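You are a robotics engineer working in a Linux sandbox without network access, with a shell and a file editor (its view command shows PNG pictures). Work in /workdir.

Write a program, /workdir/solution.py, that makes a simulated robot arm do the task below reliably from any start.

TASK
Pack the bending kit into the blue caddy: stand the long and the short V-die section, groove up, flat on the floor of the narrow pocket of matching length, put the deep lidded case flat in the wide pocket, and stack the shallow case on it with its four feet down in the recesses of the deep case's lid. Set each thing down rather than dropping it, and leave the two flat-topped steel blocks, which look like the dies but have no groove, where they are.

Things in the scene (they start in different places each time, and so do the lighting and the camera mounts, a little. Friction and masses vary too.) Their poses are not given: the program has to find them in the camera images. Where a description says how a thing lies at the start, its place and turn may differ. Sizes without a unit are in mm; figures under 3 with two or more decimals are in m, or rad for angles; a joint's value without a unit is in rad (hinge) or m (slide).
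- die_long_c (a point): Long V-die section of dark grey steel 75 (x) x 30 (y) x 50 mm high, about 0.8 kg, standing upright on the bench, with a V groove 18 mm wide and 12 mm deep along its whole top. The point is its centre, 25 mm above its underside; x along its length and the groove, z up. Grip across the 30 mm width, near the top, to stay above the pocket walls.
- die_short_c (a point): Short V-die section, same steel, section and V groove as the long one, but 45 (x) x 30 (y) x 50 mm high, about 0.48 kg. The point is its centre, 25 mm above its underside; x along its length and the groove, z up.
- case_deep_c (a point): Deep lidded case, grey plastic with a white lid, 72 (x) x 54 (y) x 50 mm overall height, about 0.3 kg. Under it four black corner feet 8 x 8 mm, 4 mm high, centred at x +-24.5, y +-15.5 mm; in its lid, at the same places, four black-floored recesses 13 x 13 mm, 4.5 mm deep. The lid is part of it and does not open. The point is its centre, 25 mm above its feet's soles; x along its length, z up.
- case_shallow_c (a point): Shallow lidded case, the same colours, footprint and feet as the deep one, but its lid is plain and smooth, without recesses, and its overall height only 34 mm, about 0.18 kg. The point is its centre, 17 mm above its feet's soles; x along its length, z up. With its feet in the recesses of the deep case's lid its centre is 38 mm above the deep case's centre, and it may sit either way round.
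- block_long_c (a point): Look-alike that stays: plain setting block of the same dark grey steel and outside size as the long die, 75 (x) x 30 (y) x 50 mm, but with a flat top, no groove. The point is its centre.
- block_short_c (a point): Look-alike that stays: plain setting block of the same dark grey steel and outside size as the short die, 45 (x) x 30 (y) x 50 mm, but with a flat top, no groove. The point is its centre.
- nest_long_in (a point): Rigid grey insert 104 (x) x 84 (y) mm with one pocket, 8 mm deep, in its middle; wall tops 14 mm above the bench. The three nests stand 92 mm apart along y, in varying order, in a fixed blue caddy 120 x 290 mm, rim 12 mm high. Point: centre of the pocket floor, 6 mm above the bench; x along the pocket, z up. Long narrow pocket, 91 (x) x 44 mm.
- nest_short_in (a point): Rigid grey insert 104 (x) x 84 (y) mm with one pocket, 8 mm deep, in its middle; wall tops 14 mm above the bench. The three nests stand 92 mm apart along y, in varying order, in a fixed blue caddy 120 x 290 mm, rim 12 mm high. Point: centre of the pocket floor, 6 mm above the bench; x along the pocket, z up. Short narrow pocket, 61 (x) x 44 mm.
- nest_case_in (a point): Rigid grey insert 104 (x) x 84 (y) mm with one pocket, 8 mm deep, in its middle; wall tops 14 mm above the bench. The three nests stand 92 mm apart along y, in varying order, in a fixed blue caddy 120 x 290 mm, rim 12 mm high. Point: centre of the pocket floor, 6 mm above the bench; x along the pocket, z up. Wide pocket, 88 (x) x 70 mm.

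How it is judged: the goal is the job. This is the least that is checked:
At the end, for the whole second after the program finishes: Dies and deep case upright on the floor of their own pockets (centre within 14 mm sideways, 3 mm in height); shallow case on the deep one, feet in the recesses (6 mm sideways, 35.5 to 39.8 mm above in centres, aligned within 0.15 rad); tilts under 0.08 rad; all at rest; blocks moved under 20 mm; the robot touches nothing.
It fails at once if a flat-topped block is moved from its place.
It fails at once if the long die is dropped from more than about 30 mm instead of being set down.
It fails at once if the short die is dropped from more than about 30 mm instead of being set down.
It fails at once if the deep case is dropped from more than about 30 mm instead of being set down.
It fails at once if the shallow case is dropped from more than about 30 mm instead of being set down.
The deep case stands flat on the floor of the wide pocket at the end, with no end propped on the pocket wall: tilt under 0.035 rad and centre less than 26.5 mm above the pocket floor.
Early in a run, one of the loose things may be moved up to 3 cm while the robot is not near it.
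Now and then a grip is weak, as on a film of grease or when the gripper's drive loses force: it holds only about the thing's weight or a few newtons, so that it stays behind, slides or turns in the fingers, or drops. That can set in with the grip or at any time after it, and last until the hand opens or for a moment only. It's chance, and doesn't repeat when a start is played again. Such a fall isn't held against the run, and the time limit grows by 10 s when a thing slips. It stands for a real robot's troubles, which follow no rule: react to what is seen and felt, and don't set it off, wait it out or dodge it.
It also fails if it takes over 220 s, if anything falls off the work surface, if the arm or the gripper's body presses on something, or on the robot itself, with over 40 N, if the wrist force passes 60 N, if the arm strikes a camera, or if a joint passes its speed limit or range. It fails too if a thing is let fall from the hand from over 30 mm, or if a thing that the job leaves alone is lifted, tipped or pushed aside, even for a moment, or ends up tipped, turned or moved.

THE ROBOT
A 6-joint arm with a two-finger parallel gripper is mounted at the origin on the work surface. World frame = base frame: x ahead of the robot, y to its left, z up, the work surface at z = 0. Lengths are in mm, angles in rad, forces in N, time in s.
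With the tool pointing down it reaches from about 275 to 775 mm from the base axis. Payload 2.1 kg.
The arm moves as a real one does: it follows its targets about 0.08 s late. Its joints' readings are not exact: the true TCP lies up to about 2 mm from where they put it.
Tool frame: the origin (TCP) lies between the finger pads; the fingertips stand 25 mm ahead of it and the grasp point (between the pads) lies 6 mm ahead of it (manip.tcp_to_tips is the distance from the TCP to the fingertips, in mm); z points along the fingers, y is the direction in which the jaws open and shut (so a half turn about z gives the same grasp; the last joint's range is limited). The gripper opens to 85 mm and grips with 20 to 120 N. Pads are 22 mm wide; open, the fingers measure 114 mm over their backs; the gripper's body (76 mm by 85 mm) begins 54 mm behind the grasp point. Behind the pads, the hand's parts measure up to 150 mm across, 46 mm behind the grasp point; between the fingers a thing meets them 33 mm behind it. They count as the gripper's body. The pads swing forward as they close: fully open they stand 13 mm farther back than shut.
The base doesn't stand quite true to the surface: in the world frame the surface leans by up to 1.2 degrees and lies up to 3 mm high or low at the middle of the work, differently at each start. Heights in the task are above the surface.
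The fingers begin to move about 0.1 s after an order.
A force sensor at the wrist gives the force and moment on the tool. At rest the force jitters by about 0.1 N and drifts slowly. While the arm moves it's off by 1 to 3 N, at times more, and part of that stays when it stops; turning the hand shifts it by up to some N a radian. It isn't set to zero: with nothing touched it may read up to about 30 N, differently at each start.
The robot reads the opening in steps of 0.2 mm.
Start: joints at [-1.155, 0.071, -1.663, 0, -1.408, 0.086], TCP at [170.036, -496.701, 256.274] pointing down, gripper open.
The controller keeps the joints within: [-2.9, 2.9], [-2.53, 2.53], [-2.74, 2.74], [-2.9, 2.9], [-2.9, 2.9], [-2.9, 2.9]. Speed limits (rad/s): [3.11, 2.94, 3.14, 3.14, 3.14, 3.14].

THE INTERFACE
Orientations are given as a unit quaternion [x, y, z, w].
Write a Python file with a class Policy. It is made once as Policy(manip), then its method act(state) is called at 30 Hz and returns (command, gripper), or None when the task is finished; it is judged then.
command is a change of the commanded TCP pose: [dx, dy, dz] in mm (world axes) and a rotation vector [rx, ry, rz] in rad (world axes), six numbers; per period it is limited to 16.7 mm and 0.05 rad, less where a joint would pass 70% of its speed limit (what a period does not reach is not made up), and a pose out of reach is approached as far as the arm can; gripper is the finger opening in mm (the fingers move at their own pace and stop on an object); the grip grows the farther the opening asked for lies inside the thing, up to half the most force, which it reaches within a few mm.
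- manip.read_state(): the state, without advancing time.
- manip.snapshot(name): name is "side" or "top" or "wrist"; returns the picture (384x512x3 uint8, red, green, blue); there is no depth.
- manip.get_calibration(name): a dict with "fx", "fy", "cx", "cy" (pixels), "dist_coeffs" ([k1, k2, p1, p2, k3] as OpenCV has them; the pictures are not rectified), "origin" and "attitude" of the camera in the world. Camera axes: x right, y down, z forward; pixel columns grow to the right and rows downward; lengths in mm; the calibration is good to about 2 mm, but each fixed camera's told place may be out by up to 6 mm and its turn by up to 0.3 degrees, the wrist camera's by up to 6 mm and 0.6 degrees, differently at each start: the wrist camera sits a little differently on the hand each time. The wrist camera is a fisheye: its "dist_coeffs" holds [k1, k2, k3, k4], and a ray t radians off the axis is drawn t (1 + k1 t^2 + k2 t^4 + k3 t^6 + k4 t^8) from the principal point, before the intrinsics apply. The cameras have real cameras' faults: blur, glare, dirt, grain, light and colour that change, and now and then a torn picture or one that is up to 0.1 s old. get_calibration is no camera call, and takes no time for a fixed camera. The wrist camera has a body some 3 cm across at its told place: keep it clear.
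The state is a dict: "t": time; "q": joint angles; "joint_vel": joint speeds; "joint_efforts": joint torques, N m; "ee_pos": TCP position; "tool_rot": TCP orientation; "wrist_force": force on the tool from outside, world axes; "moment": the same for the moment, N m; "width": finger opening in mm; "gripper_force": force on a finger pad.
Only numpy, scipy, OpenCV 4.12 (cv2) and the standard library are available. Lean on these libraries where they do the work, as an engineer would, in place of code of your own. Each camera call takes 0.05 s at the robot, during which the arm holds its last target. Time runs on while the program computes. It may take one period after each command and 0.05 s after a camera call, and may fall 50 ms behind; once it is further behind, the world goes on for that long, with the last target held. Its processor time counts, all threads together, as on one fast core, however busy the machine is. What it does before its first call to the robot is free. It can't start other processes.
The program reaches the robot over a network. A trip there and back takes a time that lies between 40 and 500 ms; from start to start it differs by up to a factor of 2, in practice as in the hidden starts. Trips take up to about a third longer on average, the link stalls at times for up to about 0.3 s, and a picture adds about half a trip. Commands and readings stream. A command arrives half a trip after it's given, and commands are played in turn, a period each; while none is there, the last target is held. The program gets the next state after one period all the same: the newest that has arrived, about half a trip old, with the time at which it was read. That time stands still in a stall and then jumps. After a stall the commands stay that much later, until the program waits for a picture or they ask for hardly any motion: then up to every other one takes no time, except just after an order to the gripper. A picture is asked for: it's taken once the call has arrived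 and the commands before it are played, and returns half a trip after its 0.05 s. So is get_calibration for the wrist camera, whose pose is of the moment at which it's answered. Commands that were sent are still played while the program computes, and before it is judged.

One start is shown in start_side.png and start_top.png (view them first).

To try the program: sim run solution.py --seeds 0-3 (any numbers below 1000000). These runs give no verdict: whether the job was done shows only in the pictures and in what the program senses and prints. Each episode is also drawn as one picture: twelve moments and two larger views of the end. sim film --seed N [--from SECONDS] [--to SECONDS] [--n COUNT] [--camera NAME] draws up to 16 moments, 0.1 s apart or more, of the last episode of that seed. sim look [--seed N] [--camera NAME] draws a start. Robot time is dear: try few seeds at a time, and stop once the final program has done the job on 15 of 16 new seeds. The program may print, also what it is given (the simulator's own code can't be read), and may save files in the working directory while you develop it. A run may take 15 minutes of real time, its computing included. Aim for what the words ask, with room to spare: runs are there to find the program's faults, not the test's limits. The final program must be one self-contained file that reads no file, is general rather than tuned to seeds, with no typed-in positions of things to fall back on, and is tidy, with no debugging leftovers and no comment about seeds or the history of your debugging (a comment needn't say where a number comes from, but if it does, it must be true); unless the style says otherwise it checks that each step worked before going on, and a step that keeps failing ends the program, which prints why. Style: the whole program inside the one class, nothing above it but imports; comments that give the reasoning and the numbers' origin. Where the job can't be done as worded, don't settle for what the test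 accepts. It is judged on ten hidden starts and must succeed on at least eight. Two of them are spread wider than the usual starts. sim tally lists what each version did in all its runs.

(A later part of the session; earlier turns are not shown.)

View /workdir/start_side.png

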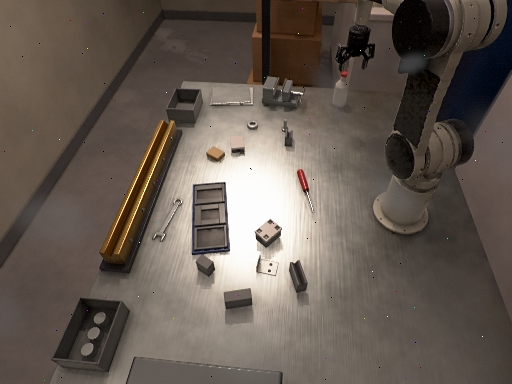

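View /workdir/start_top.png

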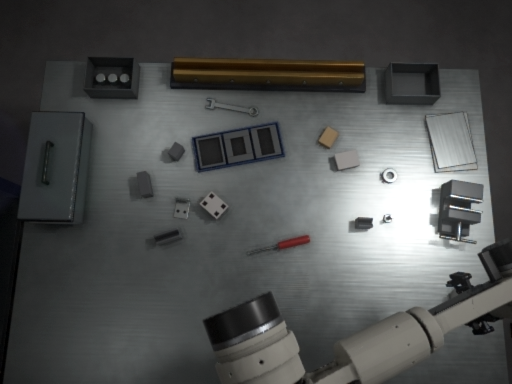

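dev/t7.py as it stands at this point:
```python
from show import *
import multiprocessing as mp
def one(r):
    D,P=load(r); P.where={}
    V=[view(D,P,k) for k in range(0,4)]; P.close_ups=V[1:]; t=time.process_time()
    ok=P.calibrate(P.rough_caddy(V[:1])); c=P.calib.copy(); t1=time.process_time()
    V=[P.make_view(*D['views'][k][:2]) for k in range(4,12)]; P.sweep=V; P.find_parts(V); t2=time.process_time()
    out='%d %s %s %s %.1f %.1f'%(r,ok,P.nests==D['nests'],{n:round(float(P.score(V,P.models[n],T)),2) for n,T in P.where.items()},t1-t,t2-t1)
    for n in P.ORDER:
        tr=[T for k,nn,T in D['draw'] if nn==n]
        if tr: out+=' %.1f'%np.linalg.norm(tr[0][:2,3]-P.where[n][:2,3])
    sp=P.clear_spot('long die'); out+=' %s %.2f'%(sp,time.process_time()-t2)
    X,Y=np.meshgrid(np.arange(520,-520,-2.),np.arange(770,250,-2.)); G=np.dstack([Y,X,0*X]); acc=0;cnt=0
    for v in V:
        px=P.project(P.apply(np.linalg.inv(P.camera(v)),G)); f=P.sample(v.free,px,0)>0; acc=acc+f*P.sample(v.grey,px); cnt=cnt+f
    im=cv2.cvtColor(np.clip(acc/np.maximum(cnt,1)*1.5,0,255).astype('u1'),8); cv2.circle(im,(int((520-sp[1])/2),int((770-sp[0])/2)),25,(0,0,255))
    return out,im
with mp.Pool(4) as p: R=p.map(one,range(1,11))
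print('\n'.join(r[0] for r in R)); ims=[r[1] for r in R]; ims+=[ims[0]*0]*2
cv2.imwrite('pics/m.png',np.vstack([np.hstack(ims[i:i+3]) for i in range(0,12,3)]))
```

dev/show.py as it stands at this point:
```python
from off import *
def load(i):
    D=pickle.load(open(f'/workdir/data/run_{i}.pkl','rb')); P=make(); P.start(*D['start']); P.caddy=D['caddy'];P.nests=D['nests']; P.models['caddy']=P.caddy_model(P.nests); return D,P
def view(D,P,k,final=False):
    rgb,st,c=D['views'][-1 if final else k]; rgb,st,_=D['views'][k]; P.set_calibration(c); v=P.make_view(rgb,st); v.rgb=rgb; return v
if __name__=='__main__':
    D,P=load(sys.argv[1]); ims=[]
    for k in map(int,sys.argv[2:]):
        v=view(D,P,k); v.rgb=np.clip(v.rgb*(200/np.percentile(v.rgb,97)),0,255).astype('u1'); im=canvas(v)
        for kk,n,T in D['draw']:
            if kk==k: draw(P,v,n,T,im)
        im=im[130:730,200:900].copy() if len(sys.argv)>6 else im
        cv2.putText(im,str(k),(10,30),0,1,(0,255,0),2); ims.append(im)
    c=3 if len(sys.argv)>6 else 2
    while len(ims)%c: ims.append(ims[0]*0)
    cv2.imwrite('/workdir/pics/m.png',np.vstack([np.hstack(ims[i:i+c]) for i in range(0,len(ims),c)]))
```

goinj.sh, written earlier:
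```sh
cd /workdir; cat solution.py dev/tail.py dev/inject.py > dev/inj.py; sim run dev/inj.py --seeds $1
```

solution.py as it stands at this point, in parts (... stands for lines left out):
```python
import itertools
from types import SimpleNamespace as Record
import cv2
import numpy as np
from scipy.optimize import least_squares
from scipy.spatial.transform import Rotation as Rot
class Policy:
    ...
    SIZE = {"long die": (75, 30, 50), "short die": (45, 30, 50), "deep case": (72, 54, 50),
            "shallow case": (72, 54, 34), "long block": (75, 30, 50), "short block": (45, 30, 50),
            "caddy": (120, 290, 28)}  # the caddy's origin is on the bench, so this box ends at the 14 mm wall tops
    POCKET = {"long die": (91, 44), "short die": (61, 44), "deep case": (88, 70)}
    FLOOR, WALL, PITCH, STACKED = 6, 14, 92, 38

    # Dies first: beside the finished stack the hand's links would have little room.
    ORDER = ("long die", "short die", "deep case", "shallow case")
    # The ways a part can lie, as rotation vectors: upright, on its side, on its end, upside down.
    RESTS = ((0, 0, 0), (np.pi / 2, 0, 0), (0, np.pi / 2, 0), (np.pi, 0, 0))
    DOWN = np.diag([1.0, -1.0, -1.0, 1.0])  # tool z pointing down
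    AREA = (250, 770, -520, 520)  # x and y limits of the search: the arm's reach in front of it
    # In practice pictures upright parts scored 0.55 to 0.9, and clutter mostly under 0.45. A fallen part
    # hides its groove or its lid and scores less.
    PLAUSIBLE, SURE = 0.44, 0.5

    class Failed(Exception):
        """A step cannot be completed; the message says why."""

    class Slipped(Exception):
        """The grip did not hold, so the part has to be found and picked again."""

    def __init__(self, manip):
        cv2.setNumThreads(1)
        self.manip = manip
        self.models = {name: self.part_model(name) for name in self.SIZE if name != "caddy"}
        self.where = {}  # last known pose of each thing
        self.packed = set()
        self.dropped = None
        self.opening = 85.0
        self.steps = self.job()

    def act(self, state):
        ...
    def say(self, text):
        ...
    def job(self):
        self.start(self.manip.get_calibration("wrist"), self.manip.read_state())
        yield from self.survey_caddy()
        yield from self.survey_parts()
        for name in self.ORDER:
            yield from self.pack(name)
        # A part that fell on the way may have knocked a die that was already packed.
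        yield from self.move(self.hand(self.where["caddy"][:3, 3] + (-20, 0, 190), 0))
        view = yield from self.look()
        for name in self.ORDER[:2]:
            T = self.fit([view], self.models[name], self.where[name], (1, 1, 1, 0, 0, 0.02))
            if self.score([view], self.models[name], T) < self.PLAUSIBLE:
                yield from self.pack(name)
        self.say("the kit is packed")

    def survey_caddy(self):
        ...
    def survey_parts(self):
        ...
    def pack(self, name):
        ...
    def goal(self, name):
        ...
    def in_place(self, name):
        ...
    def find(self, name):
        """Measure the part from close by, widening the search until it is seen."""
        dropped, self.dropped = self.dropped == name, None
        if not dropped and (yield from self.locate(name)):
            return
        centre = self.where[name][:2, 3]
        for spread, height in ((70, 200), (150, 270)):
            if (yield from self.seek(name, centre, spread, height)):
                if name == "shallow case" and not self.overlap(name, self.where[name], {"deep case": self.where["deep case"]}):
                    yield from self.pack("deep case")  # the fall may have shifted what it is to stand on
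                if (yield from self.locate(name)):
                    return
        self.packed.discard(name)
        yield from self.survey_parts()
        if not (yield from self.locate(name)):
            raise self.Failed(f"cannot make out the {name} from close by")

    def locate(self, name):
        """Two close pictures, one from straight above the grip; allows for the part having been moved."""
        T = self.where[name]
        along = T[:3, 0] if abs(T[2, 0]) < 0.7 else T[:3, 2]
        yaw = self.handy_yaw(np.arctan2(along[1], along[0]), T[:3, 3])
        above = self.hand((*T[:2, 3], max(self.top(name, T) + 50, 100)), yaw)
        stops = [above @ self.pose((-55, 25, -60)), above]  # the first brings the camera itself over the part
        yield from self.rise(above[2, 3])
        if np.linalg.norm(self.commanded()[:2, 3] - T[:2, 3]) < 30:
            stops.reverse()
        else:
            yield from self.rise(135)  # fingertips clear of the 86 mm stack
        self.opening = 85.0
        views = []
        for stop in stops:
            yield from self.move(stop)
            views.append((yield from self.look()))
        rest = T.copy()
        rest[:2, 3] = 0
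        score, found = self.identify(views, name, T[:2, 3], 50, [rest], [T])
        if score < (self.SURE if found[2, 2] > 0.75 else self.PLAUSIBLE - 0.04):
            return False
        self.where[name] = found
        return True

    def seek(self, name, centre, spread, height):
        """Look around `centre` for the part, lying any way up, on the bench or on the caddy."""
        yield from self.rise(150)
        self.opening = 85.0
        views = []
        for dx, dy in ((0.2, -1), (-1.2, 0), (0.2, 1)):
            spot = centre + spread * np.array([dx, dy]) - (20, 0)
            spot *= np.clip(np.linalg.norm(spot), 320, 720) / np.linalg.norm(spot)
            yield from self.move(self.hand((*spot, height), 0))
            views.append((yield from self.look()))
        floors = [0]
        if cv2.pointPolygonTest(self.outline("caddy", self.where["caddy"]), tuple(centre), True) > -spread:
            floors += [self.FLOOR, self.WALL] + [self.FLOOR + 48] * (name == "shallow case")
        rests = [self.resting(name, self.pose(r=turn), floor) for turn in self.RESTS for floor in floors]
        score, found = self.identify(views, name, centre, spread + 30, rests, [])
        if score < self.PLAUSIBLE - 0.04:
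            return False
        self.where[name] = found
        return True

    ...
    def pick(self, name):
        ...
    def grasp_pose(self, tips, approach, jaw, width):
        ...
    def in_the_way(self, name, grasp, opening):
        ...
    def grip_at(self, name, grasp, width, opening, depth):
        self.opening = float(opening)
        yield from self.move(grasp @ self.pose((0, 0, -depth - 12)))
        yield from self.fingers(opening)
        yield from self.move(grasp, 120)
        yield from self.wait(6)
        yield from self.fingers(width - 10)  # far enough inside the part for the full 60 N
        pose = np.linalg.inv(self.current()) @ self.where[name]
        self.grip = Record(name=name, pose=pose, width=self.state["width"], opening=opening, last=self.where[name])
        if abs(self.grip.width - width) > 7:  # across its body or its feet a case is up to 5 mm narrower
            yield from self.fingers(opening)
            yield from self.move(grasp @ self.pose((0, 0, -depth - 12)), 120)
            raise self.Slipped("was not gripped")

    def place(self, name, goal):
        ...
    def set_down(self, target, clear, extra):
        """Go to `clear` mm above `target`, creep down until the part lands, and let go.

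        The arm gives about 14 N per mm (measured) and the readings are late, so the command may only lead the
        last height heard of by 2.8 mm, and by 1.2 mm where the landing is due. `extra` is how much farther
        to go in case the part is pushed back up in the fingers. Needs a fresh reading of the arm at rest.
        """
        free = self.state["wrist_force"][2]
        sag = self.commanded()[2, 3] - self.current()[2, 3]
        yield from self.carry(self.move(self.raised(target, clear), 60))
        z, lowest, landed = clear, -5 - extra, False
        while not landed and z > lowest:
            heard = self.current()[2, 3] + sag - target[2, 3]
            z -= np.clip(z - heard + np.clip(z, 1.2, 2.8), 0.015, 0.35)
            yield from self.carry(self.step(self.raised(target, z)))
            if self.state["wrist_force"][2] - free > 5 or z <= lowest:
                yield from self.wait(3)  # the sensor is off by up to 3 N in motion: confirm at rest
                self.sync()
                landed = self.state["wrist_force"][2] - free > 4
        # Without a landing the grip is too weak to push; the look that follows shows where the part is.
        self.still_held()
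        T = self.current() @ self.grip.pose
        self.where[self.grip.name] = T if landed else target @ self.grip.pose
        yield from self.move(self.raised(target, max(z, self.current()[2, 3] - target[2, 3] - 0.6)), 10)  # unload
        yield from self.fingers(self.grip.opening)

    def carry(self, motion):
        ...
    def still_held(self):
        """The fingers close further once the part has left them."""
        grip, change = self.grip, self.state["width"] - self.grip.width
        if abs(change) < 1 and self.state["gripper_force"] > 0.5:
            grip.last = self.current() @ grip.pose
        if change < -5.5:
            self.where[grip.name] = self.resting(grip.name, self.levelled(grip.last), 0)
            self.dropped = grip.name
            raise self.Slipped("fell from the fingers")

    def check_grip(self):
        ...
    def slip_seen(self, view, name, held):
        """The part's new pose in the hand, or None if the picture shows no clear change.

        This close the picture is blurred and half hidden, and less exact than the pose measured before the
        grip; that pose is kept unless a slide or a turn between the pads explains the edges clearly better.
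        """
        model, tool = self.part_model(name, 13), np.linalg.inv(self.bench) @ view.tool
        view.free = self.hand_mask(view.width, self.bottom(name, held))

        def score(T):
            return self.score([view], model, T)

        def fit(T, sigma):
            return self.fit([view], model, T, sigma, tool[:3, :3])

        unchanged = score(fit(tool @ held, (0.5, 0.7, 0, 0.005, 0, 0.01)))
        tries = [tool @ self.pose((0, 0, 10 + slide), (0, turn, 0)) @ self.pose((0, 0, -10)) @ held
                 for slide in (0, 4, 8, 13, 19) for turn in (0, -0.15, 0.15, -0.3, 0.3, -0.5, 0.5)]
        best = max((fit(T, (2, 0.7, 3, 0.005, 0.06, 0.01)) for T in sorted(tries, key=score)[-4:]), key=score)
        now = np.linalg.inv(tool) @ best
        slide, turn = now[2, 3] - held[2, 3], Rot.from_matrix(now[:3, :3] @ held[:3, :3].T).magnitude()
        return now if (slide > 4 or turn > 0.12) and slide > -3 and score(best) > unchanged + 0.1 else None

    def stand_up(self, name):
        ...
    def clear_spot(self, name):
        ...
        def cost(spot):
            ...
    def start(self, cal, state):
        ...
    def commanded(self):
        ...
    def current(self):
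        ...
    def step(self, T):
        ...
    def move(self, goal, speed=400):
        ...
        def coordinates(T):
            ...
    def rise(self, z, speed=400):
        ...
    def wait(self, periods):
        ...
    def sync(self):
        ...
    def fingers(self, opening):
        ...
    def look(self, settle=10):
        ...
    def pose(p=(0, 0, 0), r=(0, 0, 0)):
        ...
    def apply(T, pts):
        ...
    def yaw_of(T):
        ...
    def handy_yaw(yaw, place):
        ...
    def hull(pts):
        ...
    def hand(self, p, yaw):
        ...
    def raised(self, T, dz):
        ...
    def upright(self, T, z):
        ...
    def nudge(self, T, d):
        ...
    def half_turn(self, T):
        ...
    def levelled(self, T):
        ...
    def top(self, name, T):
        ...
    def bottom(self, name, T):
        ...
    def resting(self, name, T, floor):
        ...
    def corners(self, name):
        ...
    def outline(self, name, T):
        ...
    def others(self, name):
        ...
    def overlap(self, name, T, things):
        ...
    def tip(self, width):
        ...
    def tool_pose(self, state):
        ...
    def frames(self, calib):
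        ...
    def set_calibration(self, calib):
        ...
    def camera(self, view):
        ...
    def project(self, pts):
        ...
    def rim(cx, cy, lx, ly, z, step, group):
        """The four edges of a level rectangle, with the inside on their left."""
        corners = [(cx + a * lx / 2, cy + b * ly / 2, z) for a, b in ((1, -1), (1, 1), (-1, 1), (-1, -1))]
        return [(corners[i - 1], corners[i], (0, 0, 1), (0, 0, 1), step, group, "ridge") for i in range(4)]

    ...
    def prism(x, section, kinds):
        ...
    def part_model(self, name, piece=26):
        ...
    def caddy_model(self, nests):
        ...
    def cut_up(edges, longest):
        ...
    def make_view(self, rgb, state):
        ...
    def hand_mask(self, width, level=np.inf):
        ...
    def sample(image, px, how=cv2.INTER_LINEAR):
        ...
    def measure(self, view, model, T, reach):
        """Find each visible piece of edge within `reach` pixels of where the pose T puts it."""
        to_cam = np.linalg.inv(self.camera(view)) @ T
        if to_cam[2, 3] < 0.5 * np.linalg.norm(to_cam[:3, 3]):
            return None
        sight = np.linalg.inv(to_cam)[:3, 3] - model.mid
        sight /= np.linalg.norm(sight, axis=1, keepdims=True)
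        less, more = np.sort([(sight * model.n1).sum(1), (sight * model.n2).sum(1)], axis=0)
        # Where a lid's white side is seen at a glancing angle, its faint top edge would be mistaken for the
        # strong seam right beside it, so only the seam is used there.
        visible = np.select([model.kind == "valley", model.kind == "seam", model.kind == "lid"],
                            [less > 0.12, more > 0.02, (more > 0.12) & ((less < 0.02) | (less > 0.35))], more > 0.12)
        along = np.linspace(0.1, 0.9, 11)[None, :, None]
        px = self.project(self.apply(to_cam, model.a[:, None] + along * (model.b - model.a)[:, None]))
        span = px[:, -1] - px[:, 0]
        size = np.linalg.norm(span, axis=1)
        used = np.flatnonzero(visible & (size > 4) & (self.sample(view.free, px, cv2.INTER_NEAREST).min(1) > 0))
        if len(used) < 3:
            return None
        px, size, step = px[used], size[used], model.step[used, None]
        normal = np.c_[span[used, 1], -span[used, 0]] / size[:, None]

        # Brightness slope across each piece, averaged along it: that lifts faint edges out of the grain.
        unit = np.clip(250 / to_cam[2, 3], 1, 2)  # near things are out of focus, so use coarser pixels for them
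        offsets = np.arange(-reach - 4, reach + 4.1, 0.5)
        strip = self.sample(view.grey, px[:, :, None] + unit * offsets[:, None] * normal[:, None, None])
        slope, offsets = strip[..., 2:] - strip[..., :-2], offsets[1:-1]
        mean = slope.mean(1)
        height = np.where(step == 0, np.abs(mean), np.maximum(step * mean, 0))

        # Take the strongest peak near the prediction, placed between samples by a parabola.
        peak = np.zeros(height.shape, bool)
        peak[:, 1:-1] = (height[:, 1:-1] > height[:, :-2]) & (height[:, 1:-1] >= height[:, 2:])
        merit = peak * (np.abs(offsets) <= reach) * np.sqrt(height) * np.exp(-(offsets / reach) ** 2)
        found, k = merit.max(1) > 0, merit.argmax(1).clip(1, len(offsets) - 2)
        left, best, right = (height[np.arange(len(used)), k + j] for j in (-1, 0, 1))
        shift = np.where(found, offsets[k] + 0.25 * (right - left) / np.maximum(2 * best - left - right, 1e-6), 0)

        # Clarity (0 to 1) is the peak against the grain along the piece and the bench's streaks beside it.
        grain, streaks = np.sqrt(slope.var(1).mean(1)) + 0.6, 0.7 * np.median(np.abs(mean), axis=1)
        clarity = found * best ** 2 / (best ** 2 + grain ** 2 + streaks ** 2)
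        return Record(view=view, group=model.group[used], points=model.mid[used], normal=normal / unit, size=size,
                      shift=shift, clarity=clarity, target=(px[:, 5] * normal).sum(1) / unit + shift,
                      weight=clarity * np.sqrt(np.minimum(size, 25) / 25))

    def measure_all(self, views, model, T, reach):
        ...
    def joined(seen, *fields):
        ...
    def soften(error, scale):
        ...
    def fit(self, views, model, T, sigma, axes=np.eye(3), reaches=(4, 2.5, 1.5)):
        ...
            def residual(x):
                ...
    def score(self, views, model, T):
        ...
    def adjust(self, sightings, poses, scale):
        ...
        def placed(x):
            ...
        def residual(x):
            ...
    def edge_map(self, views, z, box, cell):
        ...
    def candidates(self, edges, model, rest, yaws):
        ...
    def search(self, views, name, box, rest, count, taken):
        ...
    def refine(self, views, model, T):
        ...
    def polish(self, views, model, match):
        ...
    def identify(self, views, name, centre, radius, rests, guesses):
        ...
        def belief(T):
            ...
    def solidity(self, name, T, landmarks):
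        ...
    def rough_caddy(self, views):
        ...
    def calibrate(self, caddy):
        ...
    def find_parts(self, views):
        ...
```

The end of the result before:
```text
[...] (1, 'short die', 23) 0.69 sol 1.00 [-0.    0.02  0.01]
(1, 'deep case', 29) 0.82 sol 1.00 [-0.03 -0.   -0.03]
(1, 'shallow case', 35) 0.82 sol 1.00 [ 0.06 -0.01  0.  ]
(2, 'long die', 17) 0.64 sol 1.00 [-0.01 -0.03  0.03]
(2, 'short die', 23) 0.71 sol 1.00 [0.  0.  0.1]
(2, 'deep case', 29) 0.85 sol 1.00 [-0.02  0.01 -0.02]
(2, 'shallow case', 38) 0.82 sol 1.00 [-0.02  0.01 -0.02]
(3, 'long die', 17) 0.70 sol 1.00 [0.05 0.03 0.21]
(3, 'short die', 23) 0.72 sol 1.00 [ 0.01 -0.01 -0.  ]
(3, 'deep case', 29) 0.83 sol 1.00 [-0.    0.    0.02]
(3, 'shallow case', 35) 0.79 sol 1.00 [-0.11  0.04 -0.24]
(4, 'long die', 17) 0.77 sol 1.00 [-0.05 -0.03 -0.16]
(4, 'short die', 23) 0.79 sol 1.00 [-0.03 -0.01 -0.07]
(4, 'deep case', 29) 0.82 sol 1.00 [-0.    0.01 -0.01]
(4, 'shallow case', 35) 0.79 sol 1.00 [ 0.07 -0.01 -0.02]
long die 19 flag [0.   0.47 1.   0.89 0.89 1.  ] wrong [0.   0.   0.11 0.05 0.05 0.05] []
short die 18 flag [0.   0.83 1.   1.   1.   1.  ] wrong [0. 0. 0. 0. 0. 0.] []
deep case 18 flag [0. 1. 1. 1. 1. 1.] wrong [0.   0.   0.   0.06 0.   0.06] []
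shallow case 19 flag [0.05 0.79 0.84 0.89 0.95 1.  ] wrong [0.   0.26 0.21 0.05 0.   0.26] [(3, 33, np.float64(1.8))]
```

```bash
cd /workdir; python3 - <<'E'
s=open('solution.py').read()
s=s.replace('''    # In practice pictures upright parts scored 0.55 to 0.9, and clutter mostly under 0.45. A fallen part
    # hides its groove or its lid and scores less.
    PLAUSIBLE, SURE = 0.44, 0.5
''','''    # Least scores of a match. In practice, from close by, upright dies scored 0.6 or more and upright cases 0.7
    # or more. From afar parts scored from about 0.5 up, and so did fallen ones, which hide their groove or lid.
    PLAUSIBLE, SURE_DIE, SURE_CASE = 0.42, 0.5, 0.6
''')
s=s.replace('''        if score < (self.SURE if found[2, 2] > 0.75 else self.PLAUSIBLE - 0.04):
''','''        if score < self.PLAUSIBLE:
            return False
        if found[2, 2] > 0.99 and score < (self.SURE_DIE if "die" in name else self.SURE_CASE):
''').replace("self.PLAUSIBLE - 0.04","self.PLAUSIBLE")
s=s.replace('step, group, "ridge") for i in range(4)]','step, group, "rim") for i in range(4)]')
s=s.replace('''        visible = np.select([model.kind == "valley", model.kind == "seam", model.kind == "lid"],
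                            [less > 0.12, more > 0.02, (more > 0.12) & ((less < 0.02) | (less > 0.35))], more > 0.12)
''','''        rules = {"ridge": more > 0.12, "valley": less > 0.12, "rim": more > 0.5, "seam": more > 0.02,
                 "lid": (more > 0.12) & ((less < 0.02) | (less > 0.35))}
        visible = np.select([model.kind == kind for kind in rules], list(rules.values()), False)
''')
s=s.replace("(slide > 4 or turn > 0.12)","(slide > 3.5 or turn > 0.18)").replace("np.clip(z, 1.2, 2.8)","np.clip(z, 1.2, 2.4)").replace("heard of by 2.8 mm","heard of by 2.4 mm")
s=s.replace('''            raise self.Slipped("was not gripped")''','''            self.lost = name
            raise self.Slipped("was not gripped")''')
s=s.replace("self.dropped = None","self.lost = None  # the part, if any, that is not where it was last seen").replace("self.dropped = grip.name","self.lost = grip.name").replace("dropped, self.dropped = self.dropped == name, None\n        if not dropped","lost, self.lost = self.lost == name, None\n        if not lost")
open('solution.py','w').write(s)
E
python3 dev/t8.py | head -14; python3 dev/t7.py | cut -c1-190; sh dev/goinj.sh 24-27
```

```text
(11, 'shallow case', (33, 34, 35), (580, 145)) 0.70 [594.64 195.78  15.15] [-0. -0.  1.] 2.9s
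(14, 'deep case', (27, 28, 29), (634, 14)) 0.42 [572.79 -24.28  33.59] [-1. -0.  0.] 2.6s
(13, 'short die', (21, 22, 23), (435, -25)) 0.61 [439.15  55.06  28.38] [-0.  1. -0.] 2.2s
(5, 'long die', (17, 18, 19), (530, -70)) 0.52 [472.61 -93.15  37.06] [-1. -0. -0.] 2.5s
(6, 'deep case', (35, 36, 37), (463, -61)) 0.39 [466.52 -59.05  33.98] [0.01 1.   0.06] 2.6s
(12, 'long die', (15, 16, 17), (470, -48)) 0.73 [420.42  -1.72  24.44] [-0. -0.  1.] 2.3s
(11, 'shallow case', 37) 0.48 sol 0.59 [-0.    0.   -0.01]
(11, 'shallow case', 41) 0.49 sol 0.94 [-0.01  0.   -0.04]
(11, 'shallow case', 49) 0.55 sol 0.97 [-0.   -0.    0.01]
(14, 'deep case', 31) 0.22 sol 0.42 [-0.01  0.02 -0.04]
(14, 'deep case', 33) 0.26 sol 0.53 [-0.01  0.01 -0.02]
(13, 'short die', 25) 0.52 sol 1.00 [ 0.01 -0.02 -0.04]
(13, 'short die', 29) 0.49 sol 1.00 [ 0.01 -0.    0.03]
(7, 'long die', 17) 0.66 sol 0.91 [ 0.01 -0.    0.11]
1 True True {'caddy': 0.82, 'deep case': 0.62, 'shallow case': 0.57, 'long block': 0.74, 'long die': 0.58, 'short die': 0.61, 'short block': 0.59} 2.2 5.5 0.1 0.7 1.0 0.4 [639.2  -31.99] 0.0
2 True True {'caddy': 0.89, 'deep case': 0.55, 'shallow case': 0.73, 'long block': 0.76, 'long die': 0.69, 'short die': 0.61, 'short block': 0.67} 2.2 5.6 0.4 0.2 0.6 0.9 [459.43  22.99] 0.0
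3 True True {'caddy': 0.86, 'deep case': 0.67, 'shallow case': 0.67, 'long block': 0.78, 'long die': 0.63, 'short die': 0.58, 'short block': 0.54} 2.2 5.4 0.7 0.5 0.6 0.5 [400.   0.] 0.08
4 True True {'caddy': 0.86, 'deep case': 0.77, 'shallow case': 0.58, 'long block': 0.76, 'long die': 0.63, 'short die': 0.63, 'short block': 0.62} 2.2 5.5 0.2 0.1 0.8 0.5 [454.83  68.74] 0.0
5 True True {'caddy': 0.85, 'deep case': 0.73, 'shallow case': 0.7, 'long die': 0.65, 'short die': 0.7, 'long block': 0.67, 'short block': 0.69} 1.9 5.4 0.8 [400.   0.] 0.07
6 True True {'caddy': 0.81, 'deep case': 0.64, 'shallow case': 0.68, 'long block': 0.78, 'long die': 0.71, 'short die': 0.71, 'short block': 0.55} 2.0 5.3 0.3 0.5 0.3 [660.   0.] 0.07
7 True True {'caddy': 0.9, 'deep case': 0.67, 'shallow case': 0.83, 'long die': 0.63, 'short die': 0.59, 'long block': 0.54, 'short block': 0.56} 2.0 5.4 0.2 0.5 0.1 1.2 [372.43  75.49] 0.07
8 True True {'caddy': 0.91, 'deep case': 0.82, 'shallow case': 0.73, 'long die': 0.7, 'short die': 0.63, 'long block': 0.63, 'short block': 0.61} 2.0 5.2 0.6 0.4 0.9 0.3 [375.73  56.79] 0.07
9 True True {'caddy': 0.89, 'deep case': 0.74, 'shallow case': 0.63, 'long block': 0.66, 'long die': 0.56, 'short die': 0.52, 'short block': 0.6} 2.2 5.2 0.8 0.7 0.8 0.3 [439.45 -21.99] 0.06
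10 True True {'caddy': 0.78, 'deep case': 0.71, 'shallow case': 0.85, 'long die': 0.69, 'long block': 0.64, 'short die': 0.59, 'short block': 0.51} 2.2 5.2 0.2 0.8 0.0 0.5 [659.18 -32.99] 0.
seed 24: ran (169.89 s, 11.03 s of it while the program computed)
  peaks (forces smoothed over 0.04 s; joint_speed as a share of its limit): {'wrist_N': 24.33, 'joint_speed': 0.68}
  printed:
    RUN 17
    victim short die
     28.9 v11 parts {'caddy': 0.85, 'deep case': 0.65, 'shallow case': 0.72, 'long die': 0.62, 'long block': 0.64, 'short die': 0.61, 'short block': 0.62} [3.92 3.12 0.17]
     38.3 v13 locate long die 0.80 [577.31 151.71  24.36] moved [-0.24  0.19] up [-0. -0.  1.]
     50.2 v15 down long die w 29.2 dz -0.9 F 18
     53.3 v17 locate long die 0.72 [533.51   4.82  31.02] moved [0.41 0.2 ] up [-0. -0.  1.] off [0.56 0.2  0.02]
     53.3 s  the long die is in place
     57.2 v19 locate short die 0.77 [489.73 381.5   23.53] moved [-0.05 -0.35] up [-0. -0.  1.]
     64.1 s  the short die fell from the fingers
     69.4 v23 seek short die 0.56 [540.97 -87.11  21.82] moved [  18.03 -105.36] up [ 0.  1. -0.] off [ 7.39  0.22 -9.18]
     74.8 v25 locate short die 0.49 [541.1  -87.35  26.71] moved [ 0.13 -0.23] up [0. 1. 0.] off [ 7.52 -0.02 -4.29]
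     74.8 v25 spot [380.   0.]
     74.8 s  the short die has fallen over; taking it to a clear spot
     85.7 v27 SLIP short die [-2.06  0.58  0.77] [ 0.   -0.2   0.01]
     85.7 s  the short die has shifted in the fingers; allowing for it
     89.9 v27 down short die w 43.8 dz 0.5 F 29
     94.8 v29 locate short die 0.59 [379.94   1.23  15.73] moved [-0.2   1.16] up [0. 1. 0.]
     94.8 v29 spot [380.   0.]
     94.8 s  turning the short die by a quarter
    107.3 v29 down short die w 43.8 dz 0.9 F 16
    113.1 v31 locate short die 0.79 [380.51   0.62  24.45] moved [ 0.46 -0.68] up [-0. -0.  1.]
    125.0 v33 down short die w 29.2 dz -0.7 F 17
    128.1 v35 locate short die 0.76 [533.59 -87.47  30.54] moved [0.26 0.09] up [ 0. -0.  1.] off [ 0.01 -0.09 -0.46]
    128.1 s  the short die is in place
    131.7 v37 locate deep case 0.82 [ 374.86 -274.43   25.6 ] moved [-0.07 -0.41] up [-0.  0.  1.]
    143.1 v39 down deep case w 53.1 dz 0.6 F 15
    146.3 v41 locate deep case 0.85 [ 534.19 -179.57   31.7 ] moved [0.21 0.03] up [-0.  0.  1.] off [-0.02 -0.2   0.7 ]
    146.3 s  the deep case is in place
    150.7 v43 locate shallow case 0.79 [576.43 265.53  17.28] moved [ 0.22 -0.44] up [-0. -0.  1.]
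    163.4 v45 down shallow case w 52.9 dz -1.3 F 16
    166.5 v47 locate shallow case 0.80 [ 534.52 -179.66   68.86] moved [0.52 0.19] up [0. 0. 1.] off [-0.33  0.09 -0.83]
    166.5 s  the shallow case is in place
    168.3 s  the kit is packed
seed 25: stopped at 94.23 s: the force at the wrist passed 60 N (94.23 s, 7.47 s of it while the program computed)
  peaks (forces smoothed over 0.04 s; joint_speed as a share of its limit): {'wrist_N': 62.03, 'joint_speed': 0.57}
  printed:
    RUN 15
    victim shallow case
     28.3 v11 parts {'caddy': 0.88, 'deep case': 0.72, 'shallow case': 0.62, 'long die': 0.7, 'long block': 0.68, 'short die': 0.66, 'short block': 0.71} [ 3.31 -4.24  0.11]
     36.0 v13 locate long die 0.73 [ 576.82 -315.08   24.29] moved [-0.65 -0.35] up [ 0. -0.  1.]
     49.0 v15 down long die w 29.2 dz -1.3 F 14
     52.0 v17 locate long die 0.77 [562.24 -15.59  30.83] moved [ 0.43 -0.54] up [-0. -0.  1.] off [ 0.81 -0.62 -0.17]
     52.0 s  the long die is in place
     56.6 v19 locate short die 0.72 [672.68 236.29  23.11] moved [ 0.09 -0.71] up [-0. -0.  1.]
     69.6 v21 down short die w 29.2 dz -1.4 F 12
     72.6 v23 locate short die 0.82 [ 555.48 -107.35   30.8 ] moved [ 0.77 -0.48] up [ 0. -0.  1.] off [ 1.16 -0.64 -0.2 ]
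     72.6 s  the short die is in place
     76.0 v25 locate deep case 0.83 [ 676.1  -182.83   25.87] moved [-0.43 -0.34] up [-0.  0.  1.]
     87.5 v27 down deep case w 53.1 dz -0.2 F 8
     90.6 v29 locate deep case 0.86 [569.05  76.23  31.53] moved [ 0.1  -0.47] up [-0.  0.  1.] off [ 0.5  -0.56  0.53]
     90.6 s  the deep case is in place
seed 26: ran (177.44 s, 13.02 s of it while the program computed)
  peaks (forces smoothed over 0.04 s; joint_speed as a share of its limit): {'wrist_N': 15.14, 'joint_speed': 0.68}
  printed:
    RUN 16
    victim long die
     28.7 v11 parts {'caddy': 0.78, 'deep case': 0.66, 'shallow case': 0.64, 'short die': 0.67, 'long block': 0.65, 'long die': 0.57, 'short block': 0.62} [ 0.38 -4.63 -1.86]
     37.6 v13 locate long die 0.66 [ 577.32 -260.48   23.95] moved [-1.05  0.35] up [-0.  0.  1.]
     43.9 s  the long die fell from the fingers
     49.6 v17 seek long die 0.58 [ 519.39 -135.75   14.22] moved [-17.16 -15.91] up [-0.  1. -0.]
     55.0 v19 locate long die 0.51 [ 518.86 -135.75   13.82] moved [-0.53  0.  ] up [ 0.  1. -0.]
     55.0 v19 spot [ 424.38 -395.35]
     55.0 s  the long die has fallen over; taking it to a clear spot
     67.0 v21 down long die w 48.6 dz -0.4 F 18
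     70.1 v23 locate long die 0.49 [ 425.16 -396.12   15.6 ] moved [ 0.58 -0.47] up [-0.03  1.    0.05]
     70.1 v23 spot [ 424.38 -395.35]
     70.1 s  turning the long die by a quarter
     83.4 v23 down long die w 73.7 dz -0.1 F 15
     89.2 v25 locate long die 0.52 [ 424.49 -397.1    24.73] moved [-0.97 -0.69] up [-0.  0.  1.]
    102.2 v27 down long die w 29.0 dz -1.4 F 22
    105.3 v29 locate long die 0.46 [508.46 -18.57  32.01] moved [ 1.02 -0.36] up [0. 0. 1.] off [ 1.14 -0.67  1.01]
    110.4 v32 seek long die 0.58 [508.2  -18.41  30.1 ] moved [ 0.76 -0.2 ] up [ 0. -0. -1.] off [ 0.91 -0.48 -0.9 ]
    115.4 v34 locate long die 0.57 [508.86 -18.57  31.57] moved [ 0.66 -0.16] up [ 0.  0. -1.] off [ 1.54 -0.72  0.57]
    115.4 v34 spot [ 424.38 -395.35]
    115.4 s  the long die has fallen over; taking it to a clear spot
    127.2 v36 down long die w 29.0 dz 1.6 F 19
    130.3 v38 locate long die 0.62 [ 424.99 -395.68   27.63] moved [0.34 0.02] up [-0.  0. -1.]
    130.3 v38 spot [ 424.38 -395.35]
    130.3 s  turning the long die by a quarter
    145.5 v38 down long die w 29.4 dz -0.4 F 15
    153.0 v40 locate long die 0.61 [ 429.19 -396.76   38.86] moved [3.66 0.64] up [ 1.  0. -0.]
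    153.0 v40 spot [ 424.38 -395.35]
    153.0 s  turning the long die by a quarter
    168.0 v40 down long die w 29.4 dz -1.4 F 16
    175.8 v42 locate long die 0.63 [ 431.19 -396.63   24.65] moved [1.79 0.32] up [ 0. -0.  1.]
    175.8 s  stopped: the long die is still not in place after seven tries
seed 27: ran (181.41 s, 15.03 s of it while the program computed)
  peaks (forces smoothed over 0.04 s; joint_speed as a share of its limit): {'wrist_N': 13.47, 'joint_speed': 0.67}
  printed:
    RUN 18
    victim deep case
     28.2 v11 parts {'caddy': 0.94, 'deep case': 0.67, 'shallow case': 0.78, 'short block': 0.78, 'short die': 0.7, 'long die': 0.56, 'long block': 0.58} [-2.64 -1.73  0.23]
     36.7 v13 locate long die 0.70 [ 557.28 -346.02   24.02] moved [-0.32  0.02] up [ 0. -0.  1.]
     49.4 v15 down long die w 29.2 dz -0.1 F 13
     52.4 v17 locate long die 0.67 [681.59  88.05  31.04] moved [ 0.05 -0.31] up [-0.  0.  1.] off [ 0.32 -0.26  0.04]
     52.4 s  the long die is in place
     56.2 v19 locate short die 0.69 [402.76 276.53  25.06] moved [-1.11  1.2 ] up [ 0. -0.  1.]
     68.8 v21 down short die w 29.2 dz -0.6 F 10
     71.9 v23 locate short die 0.75 [662.67 -94.76  30.35] moved [ 0.19 -0.07] up [-0. -0.  1.] off [ 0.49 -0.05 -0.65]
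     71.9 s  the short die is in place
     75.7 v25 locate deep case 0.87 [ 460.91 -270.58   24.7 ] moved [-0.14 -0.18] up [-0.  0.  1.]
     82.0 s  the deep case fell from the fingers
     87.7 v29 seek deep case 0.47 [670.06  -5.27  36.07] moved [69.86 87.57] up [-0.11  0.99  0.06] off [-1.46 -2.28  5.07]
     94.1 v31 locate deep case 0.39 [669.19  -5.23  37.1 ] moved [-0.87  0.04] up [-0.  1.  0.] off [-2.32 -2.33  6.1 ]
    101.3 v34 seek deep case 0.54 [669.19  -1.73  36.72] moved [68.99 91.12] up [-0.  1.  0.] off [-2.69  1.16  5.72]
    109.2 v36 locate deep case 0.49 [669.4   -4.9   36.37] moved [ 0.21 -3.17] up [-0.1   0.99  0.01] off [-2.16 -1.97  5.37]
    109.2 v36 spot [500.   0.]
    109.2 s  the deep case has fallen over; taking it to a clear spot
    121.0 v38 down deep case w 45.3 dz -0.3 F 16
    124.0 v40 locate deep case 0.45 [501.88  -3.17  27.03] moved [ 1.55 -3.13] up [ 0.  1. -0.]
    124.0 v40 spot [500.   0.]
    124.0 s  turning the deep case by a quarter
    136.1 v40 down deep case w 71.1 dz 1.9 F 16
    142.1 v42 locate deep case 0.81 [503.26  -5.65  24.97] moved [ 0.83 -2.69] up [0. 0. 1.]
    153.4 v44 down deep case w 53.1 dz 0.1 F 12
    156.4 v46 locate deep case 0.88 [672.41  -3.49  31.61] moved [ 0.48 -0.3 ] up [ 0. -0.  1.] off [ 0.7  -0.26  0.61]
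    156.4 s  the deep case is in place
    160.2 v48 locate shallow case 0.87 [633.92 321.59  16.61] moved [-0.03 -0.48] up [0. 0. 1.]
    172.2 v50 down shallow case w 52.9 dz -1.9 F 9
    175.2 v52 locate shallow case 0.89 [673.03  -3.86  68.9 ] moved [ 0.47 -0.22] up [0. 0. 1.] off [-0.65  0.3  -0.7 ]
    175.2 s  the shallow case is in place
    179.7 v55 locate short die 0.72 [666.79 -92.85  29.84] moved [4.12 1.91] up [-0.  0.  1.] off [ 4.39  2.28 -1.16]
    179.7 s  the short die is in place
    179.7 s  the kit is packed
seed 24 drawn, picture: /workdir/pics/film_25_24.png
seed 25 drawn, picture: /workdir/pics/film_25_25.png
seed 26 drawn, picture: /workdir/pics/film_25_26.png
seed 27 drawn, picture: /workdir/pics/film_25_27.png
4 run
```

```bash
cd /workdir; sim film --seed 25 --from 91 --to 94.3 --n 12 --camera wrist; python3 dev/show.py 16 18 19 22 23
```

View /workdir/pics/film_25_25.png

View /workdir/pics/m.png

```text
picture: /workdir/pics/part_1_25.png
```

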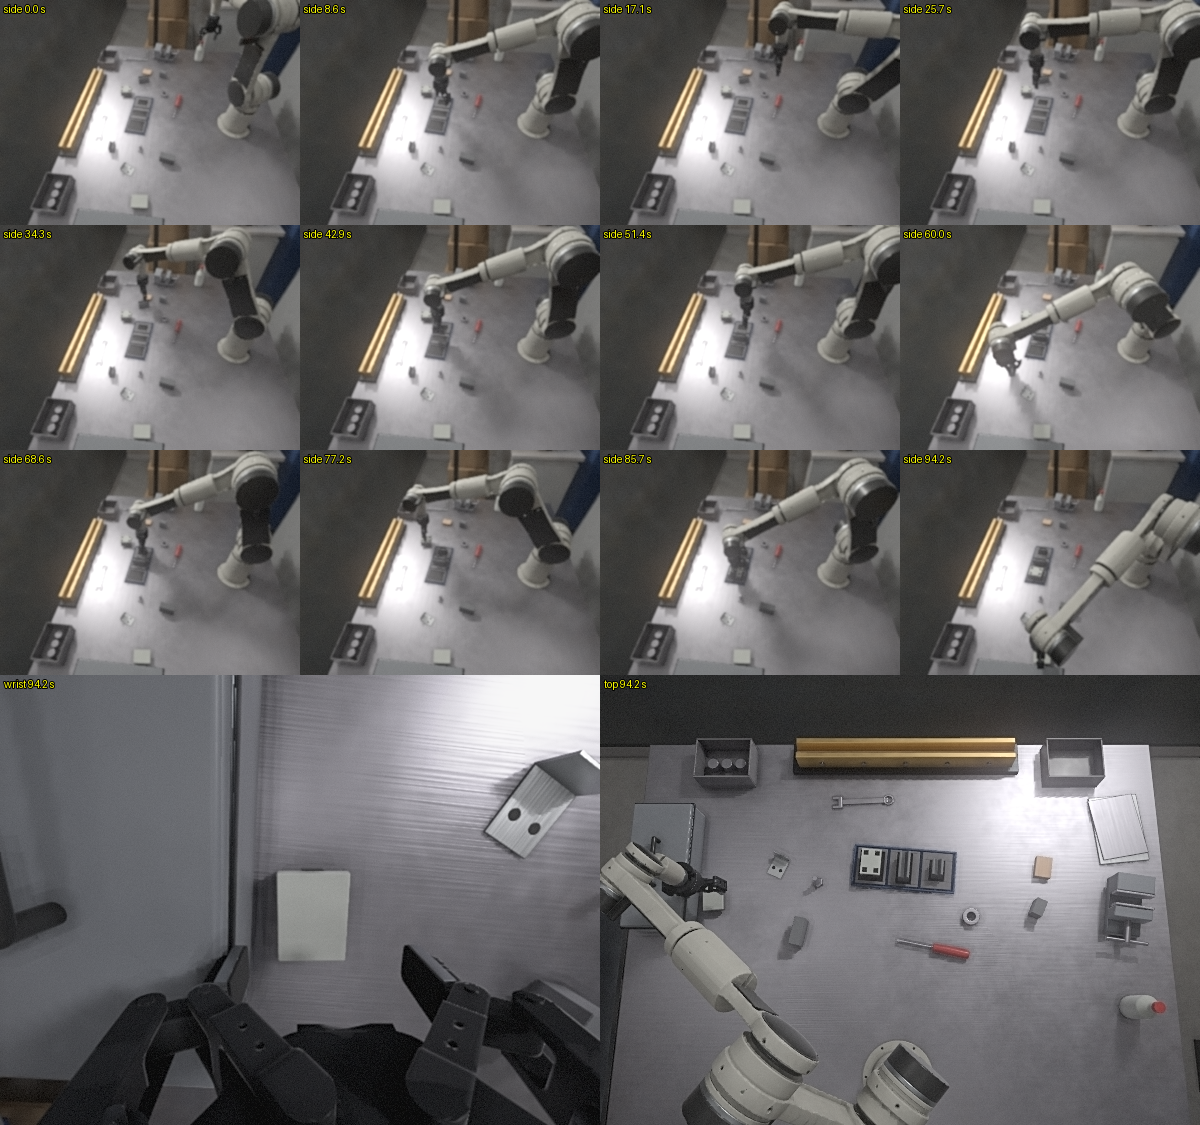

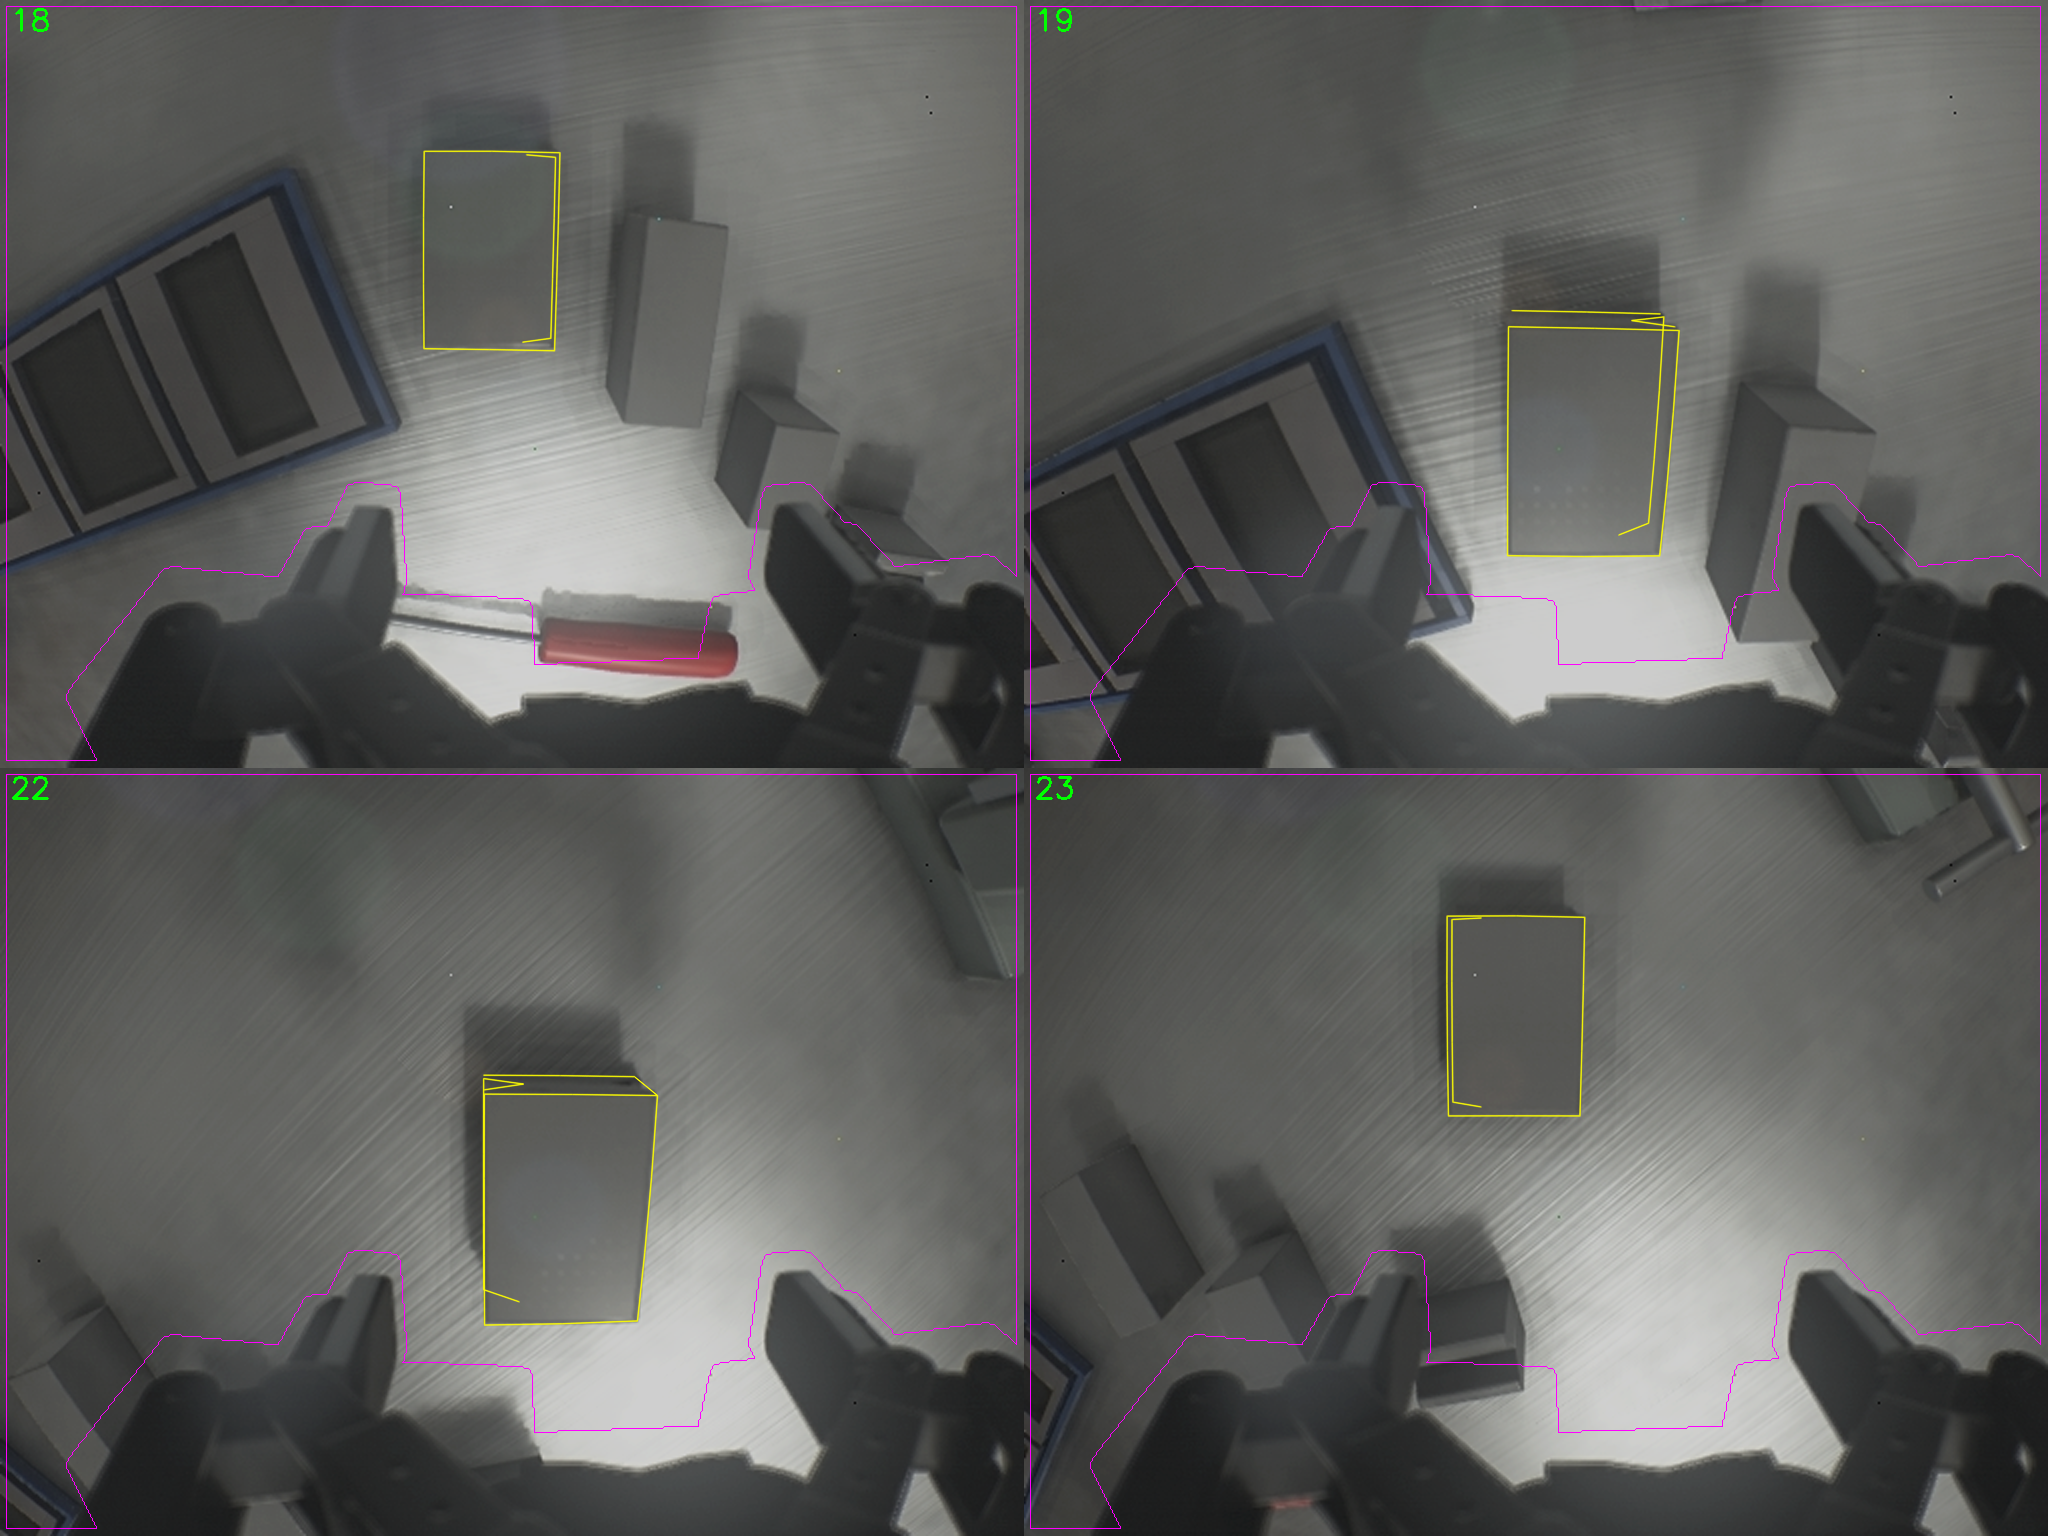

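```bash
cd /workdir; cat > dev/st_tail.py <<'E'


_B2 = Policy
class Policy(_B2):
    def pack(s, name):
        T = s.where[name]
        for d in (-1, 1):
            yield from s.move(s.hand((T[0, 3] - 47 + 15 * d, T[1, 3] - 18 + 22 * d, 200), 0))
            v = yield from s.look()
            s._draw.append((v.k, name, T))
        if name == "shallow case": raise s.Failed("probe done")
E
cat solution.py dev/tail.py dev/st_tail.py > dev/st.py; sim run dev/st.py --seeds 25 | tail -5 & sleep 3; sim run dev/st.py --seeds 10| tail -5; wait;  sim run dev/st.py --seeds 11| tail -5
```

```text
    RUN 19
     27.9 v11 parts {'caddy': 0.87, 'deep case': 0.71, 'shallow case': 0.61, 'long die': 0.69, 'long block': 0.67, 'short die': 0.65, 'short block': 0.7} [ 3.29 -4.28  0.18]
     48.5 s  stopped: probe done
seed 25 drawn, picture: /workdir/pics/film_26_25.png
1 run
    RUN 20
     32.2 v11 parts {'caddy': 0.83, 'deep case': 0.75, 'shallow case': 0.58, 'long block': 0.75, 'long die': 0.62, 'short die': 0.62, 'short block': 0.61} [ 3.02 -4.31 -2.45]
     57.1 s  stopped: probe done
seed 10 drawn, picture: /workdir/pics/film_27_10.png
1 run
    RUN 21
     30.7 v11 parts {'caddy': 0.8, 'deep case': 0.6, 'shallow case': 0.59, 'long block': 0.74, 'long die': 0.61, 'short die': 0.61, 'short block': 0.6} [-0.77 -4.45 -4.8 ]
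     54.6 s  stopped: probe done
seed 11 drawn, picture: /workdir/pics/film_28_11.png
1 run
```

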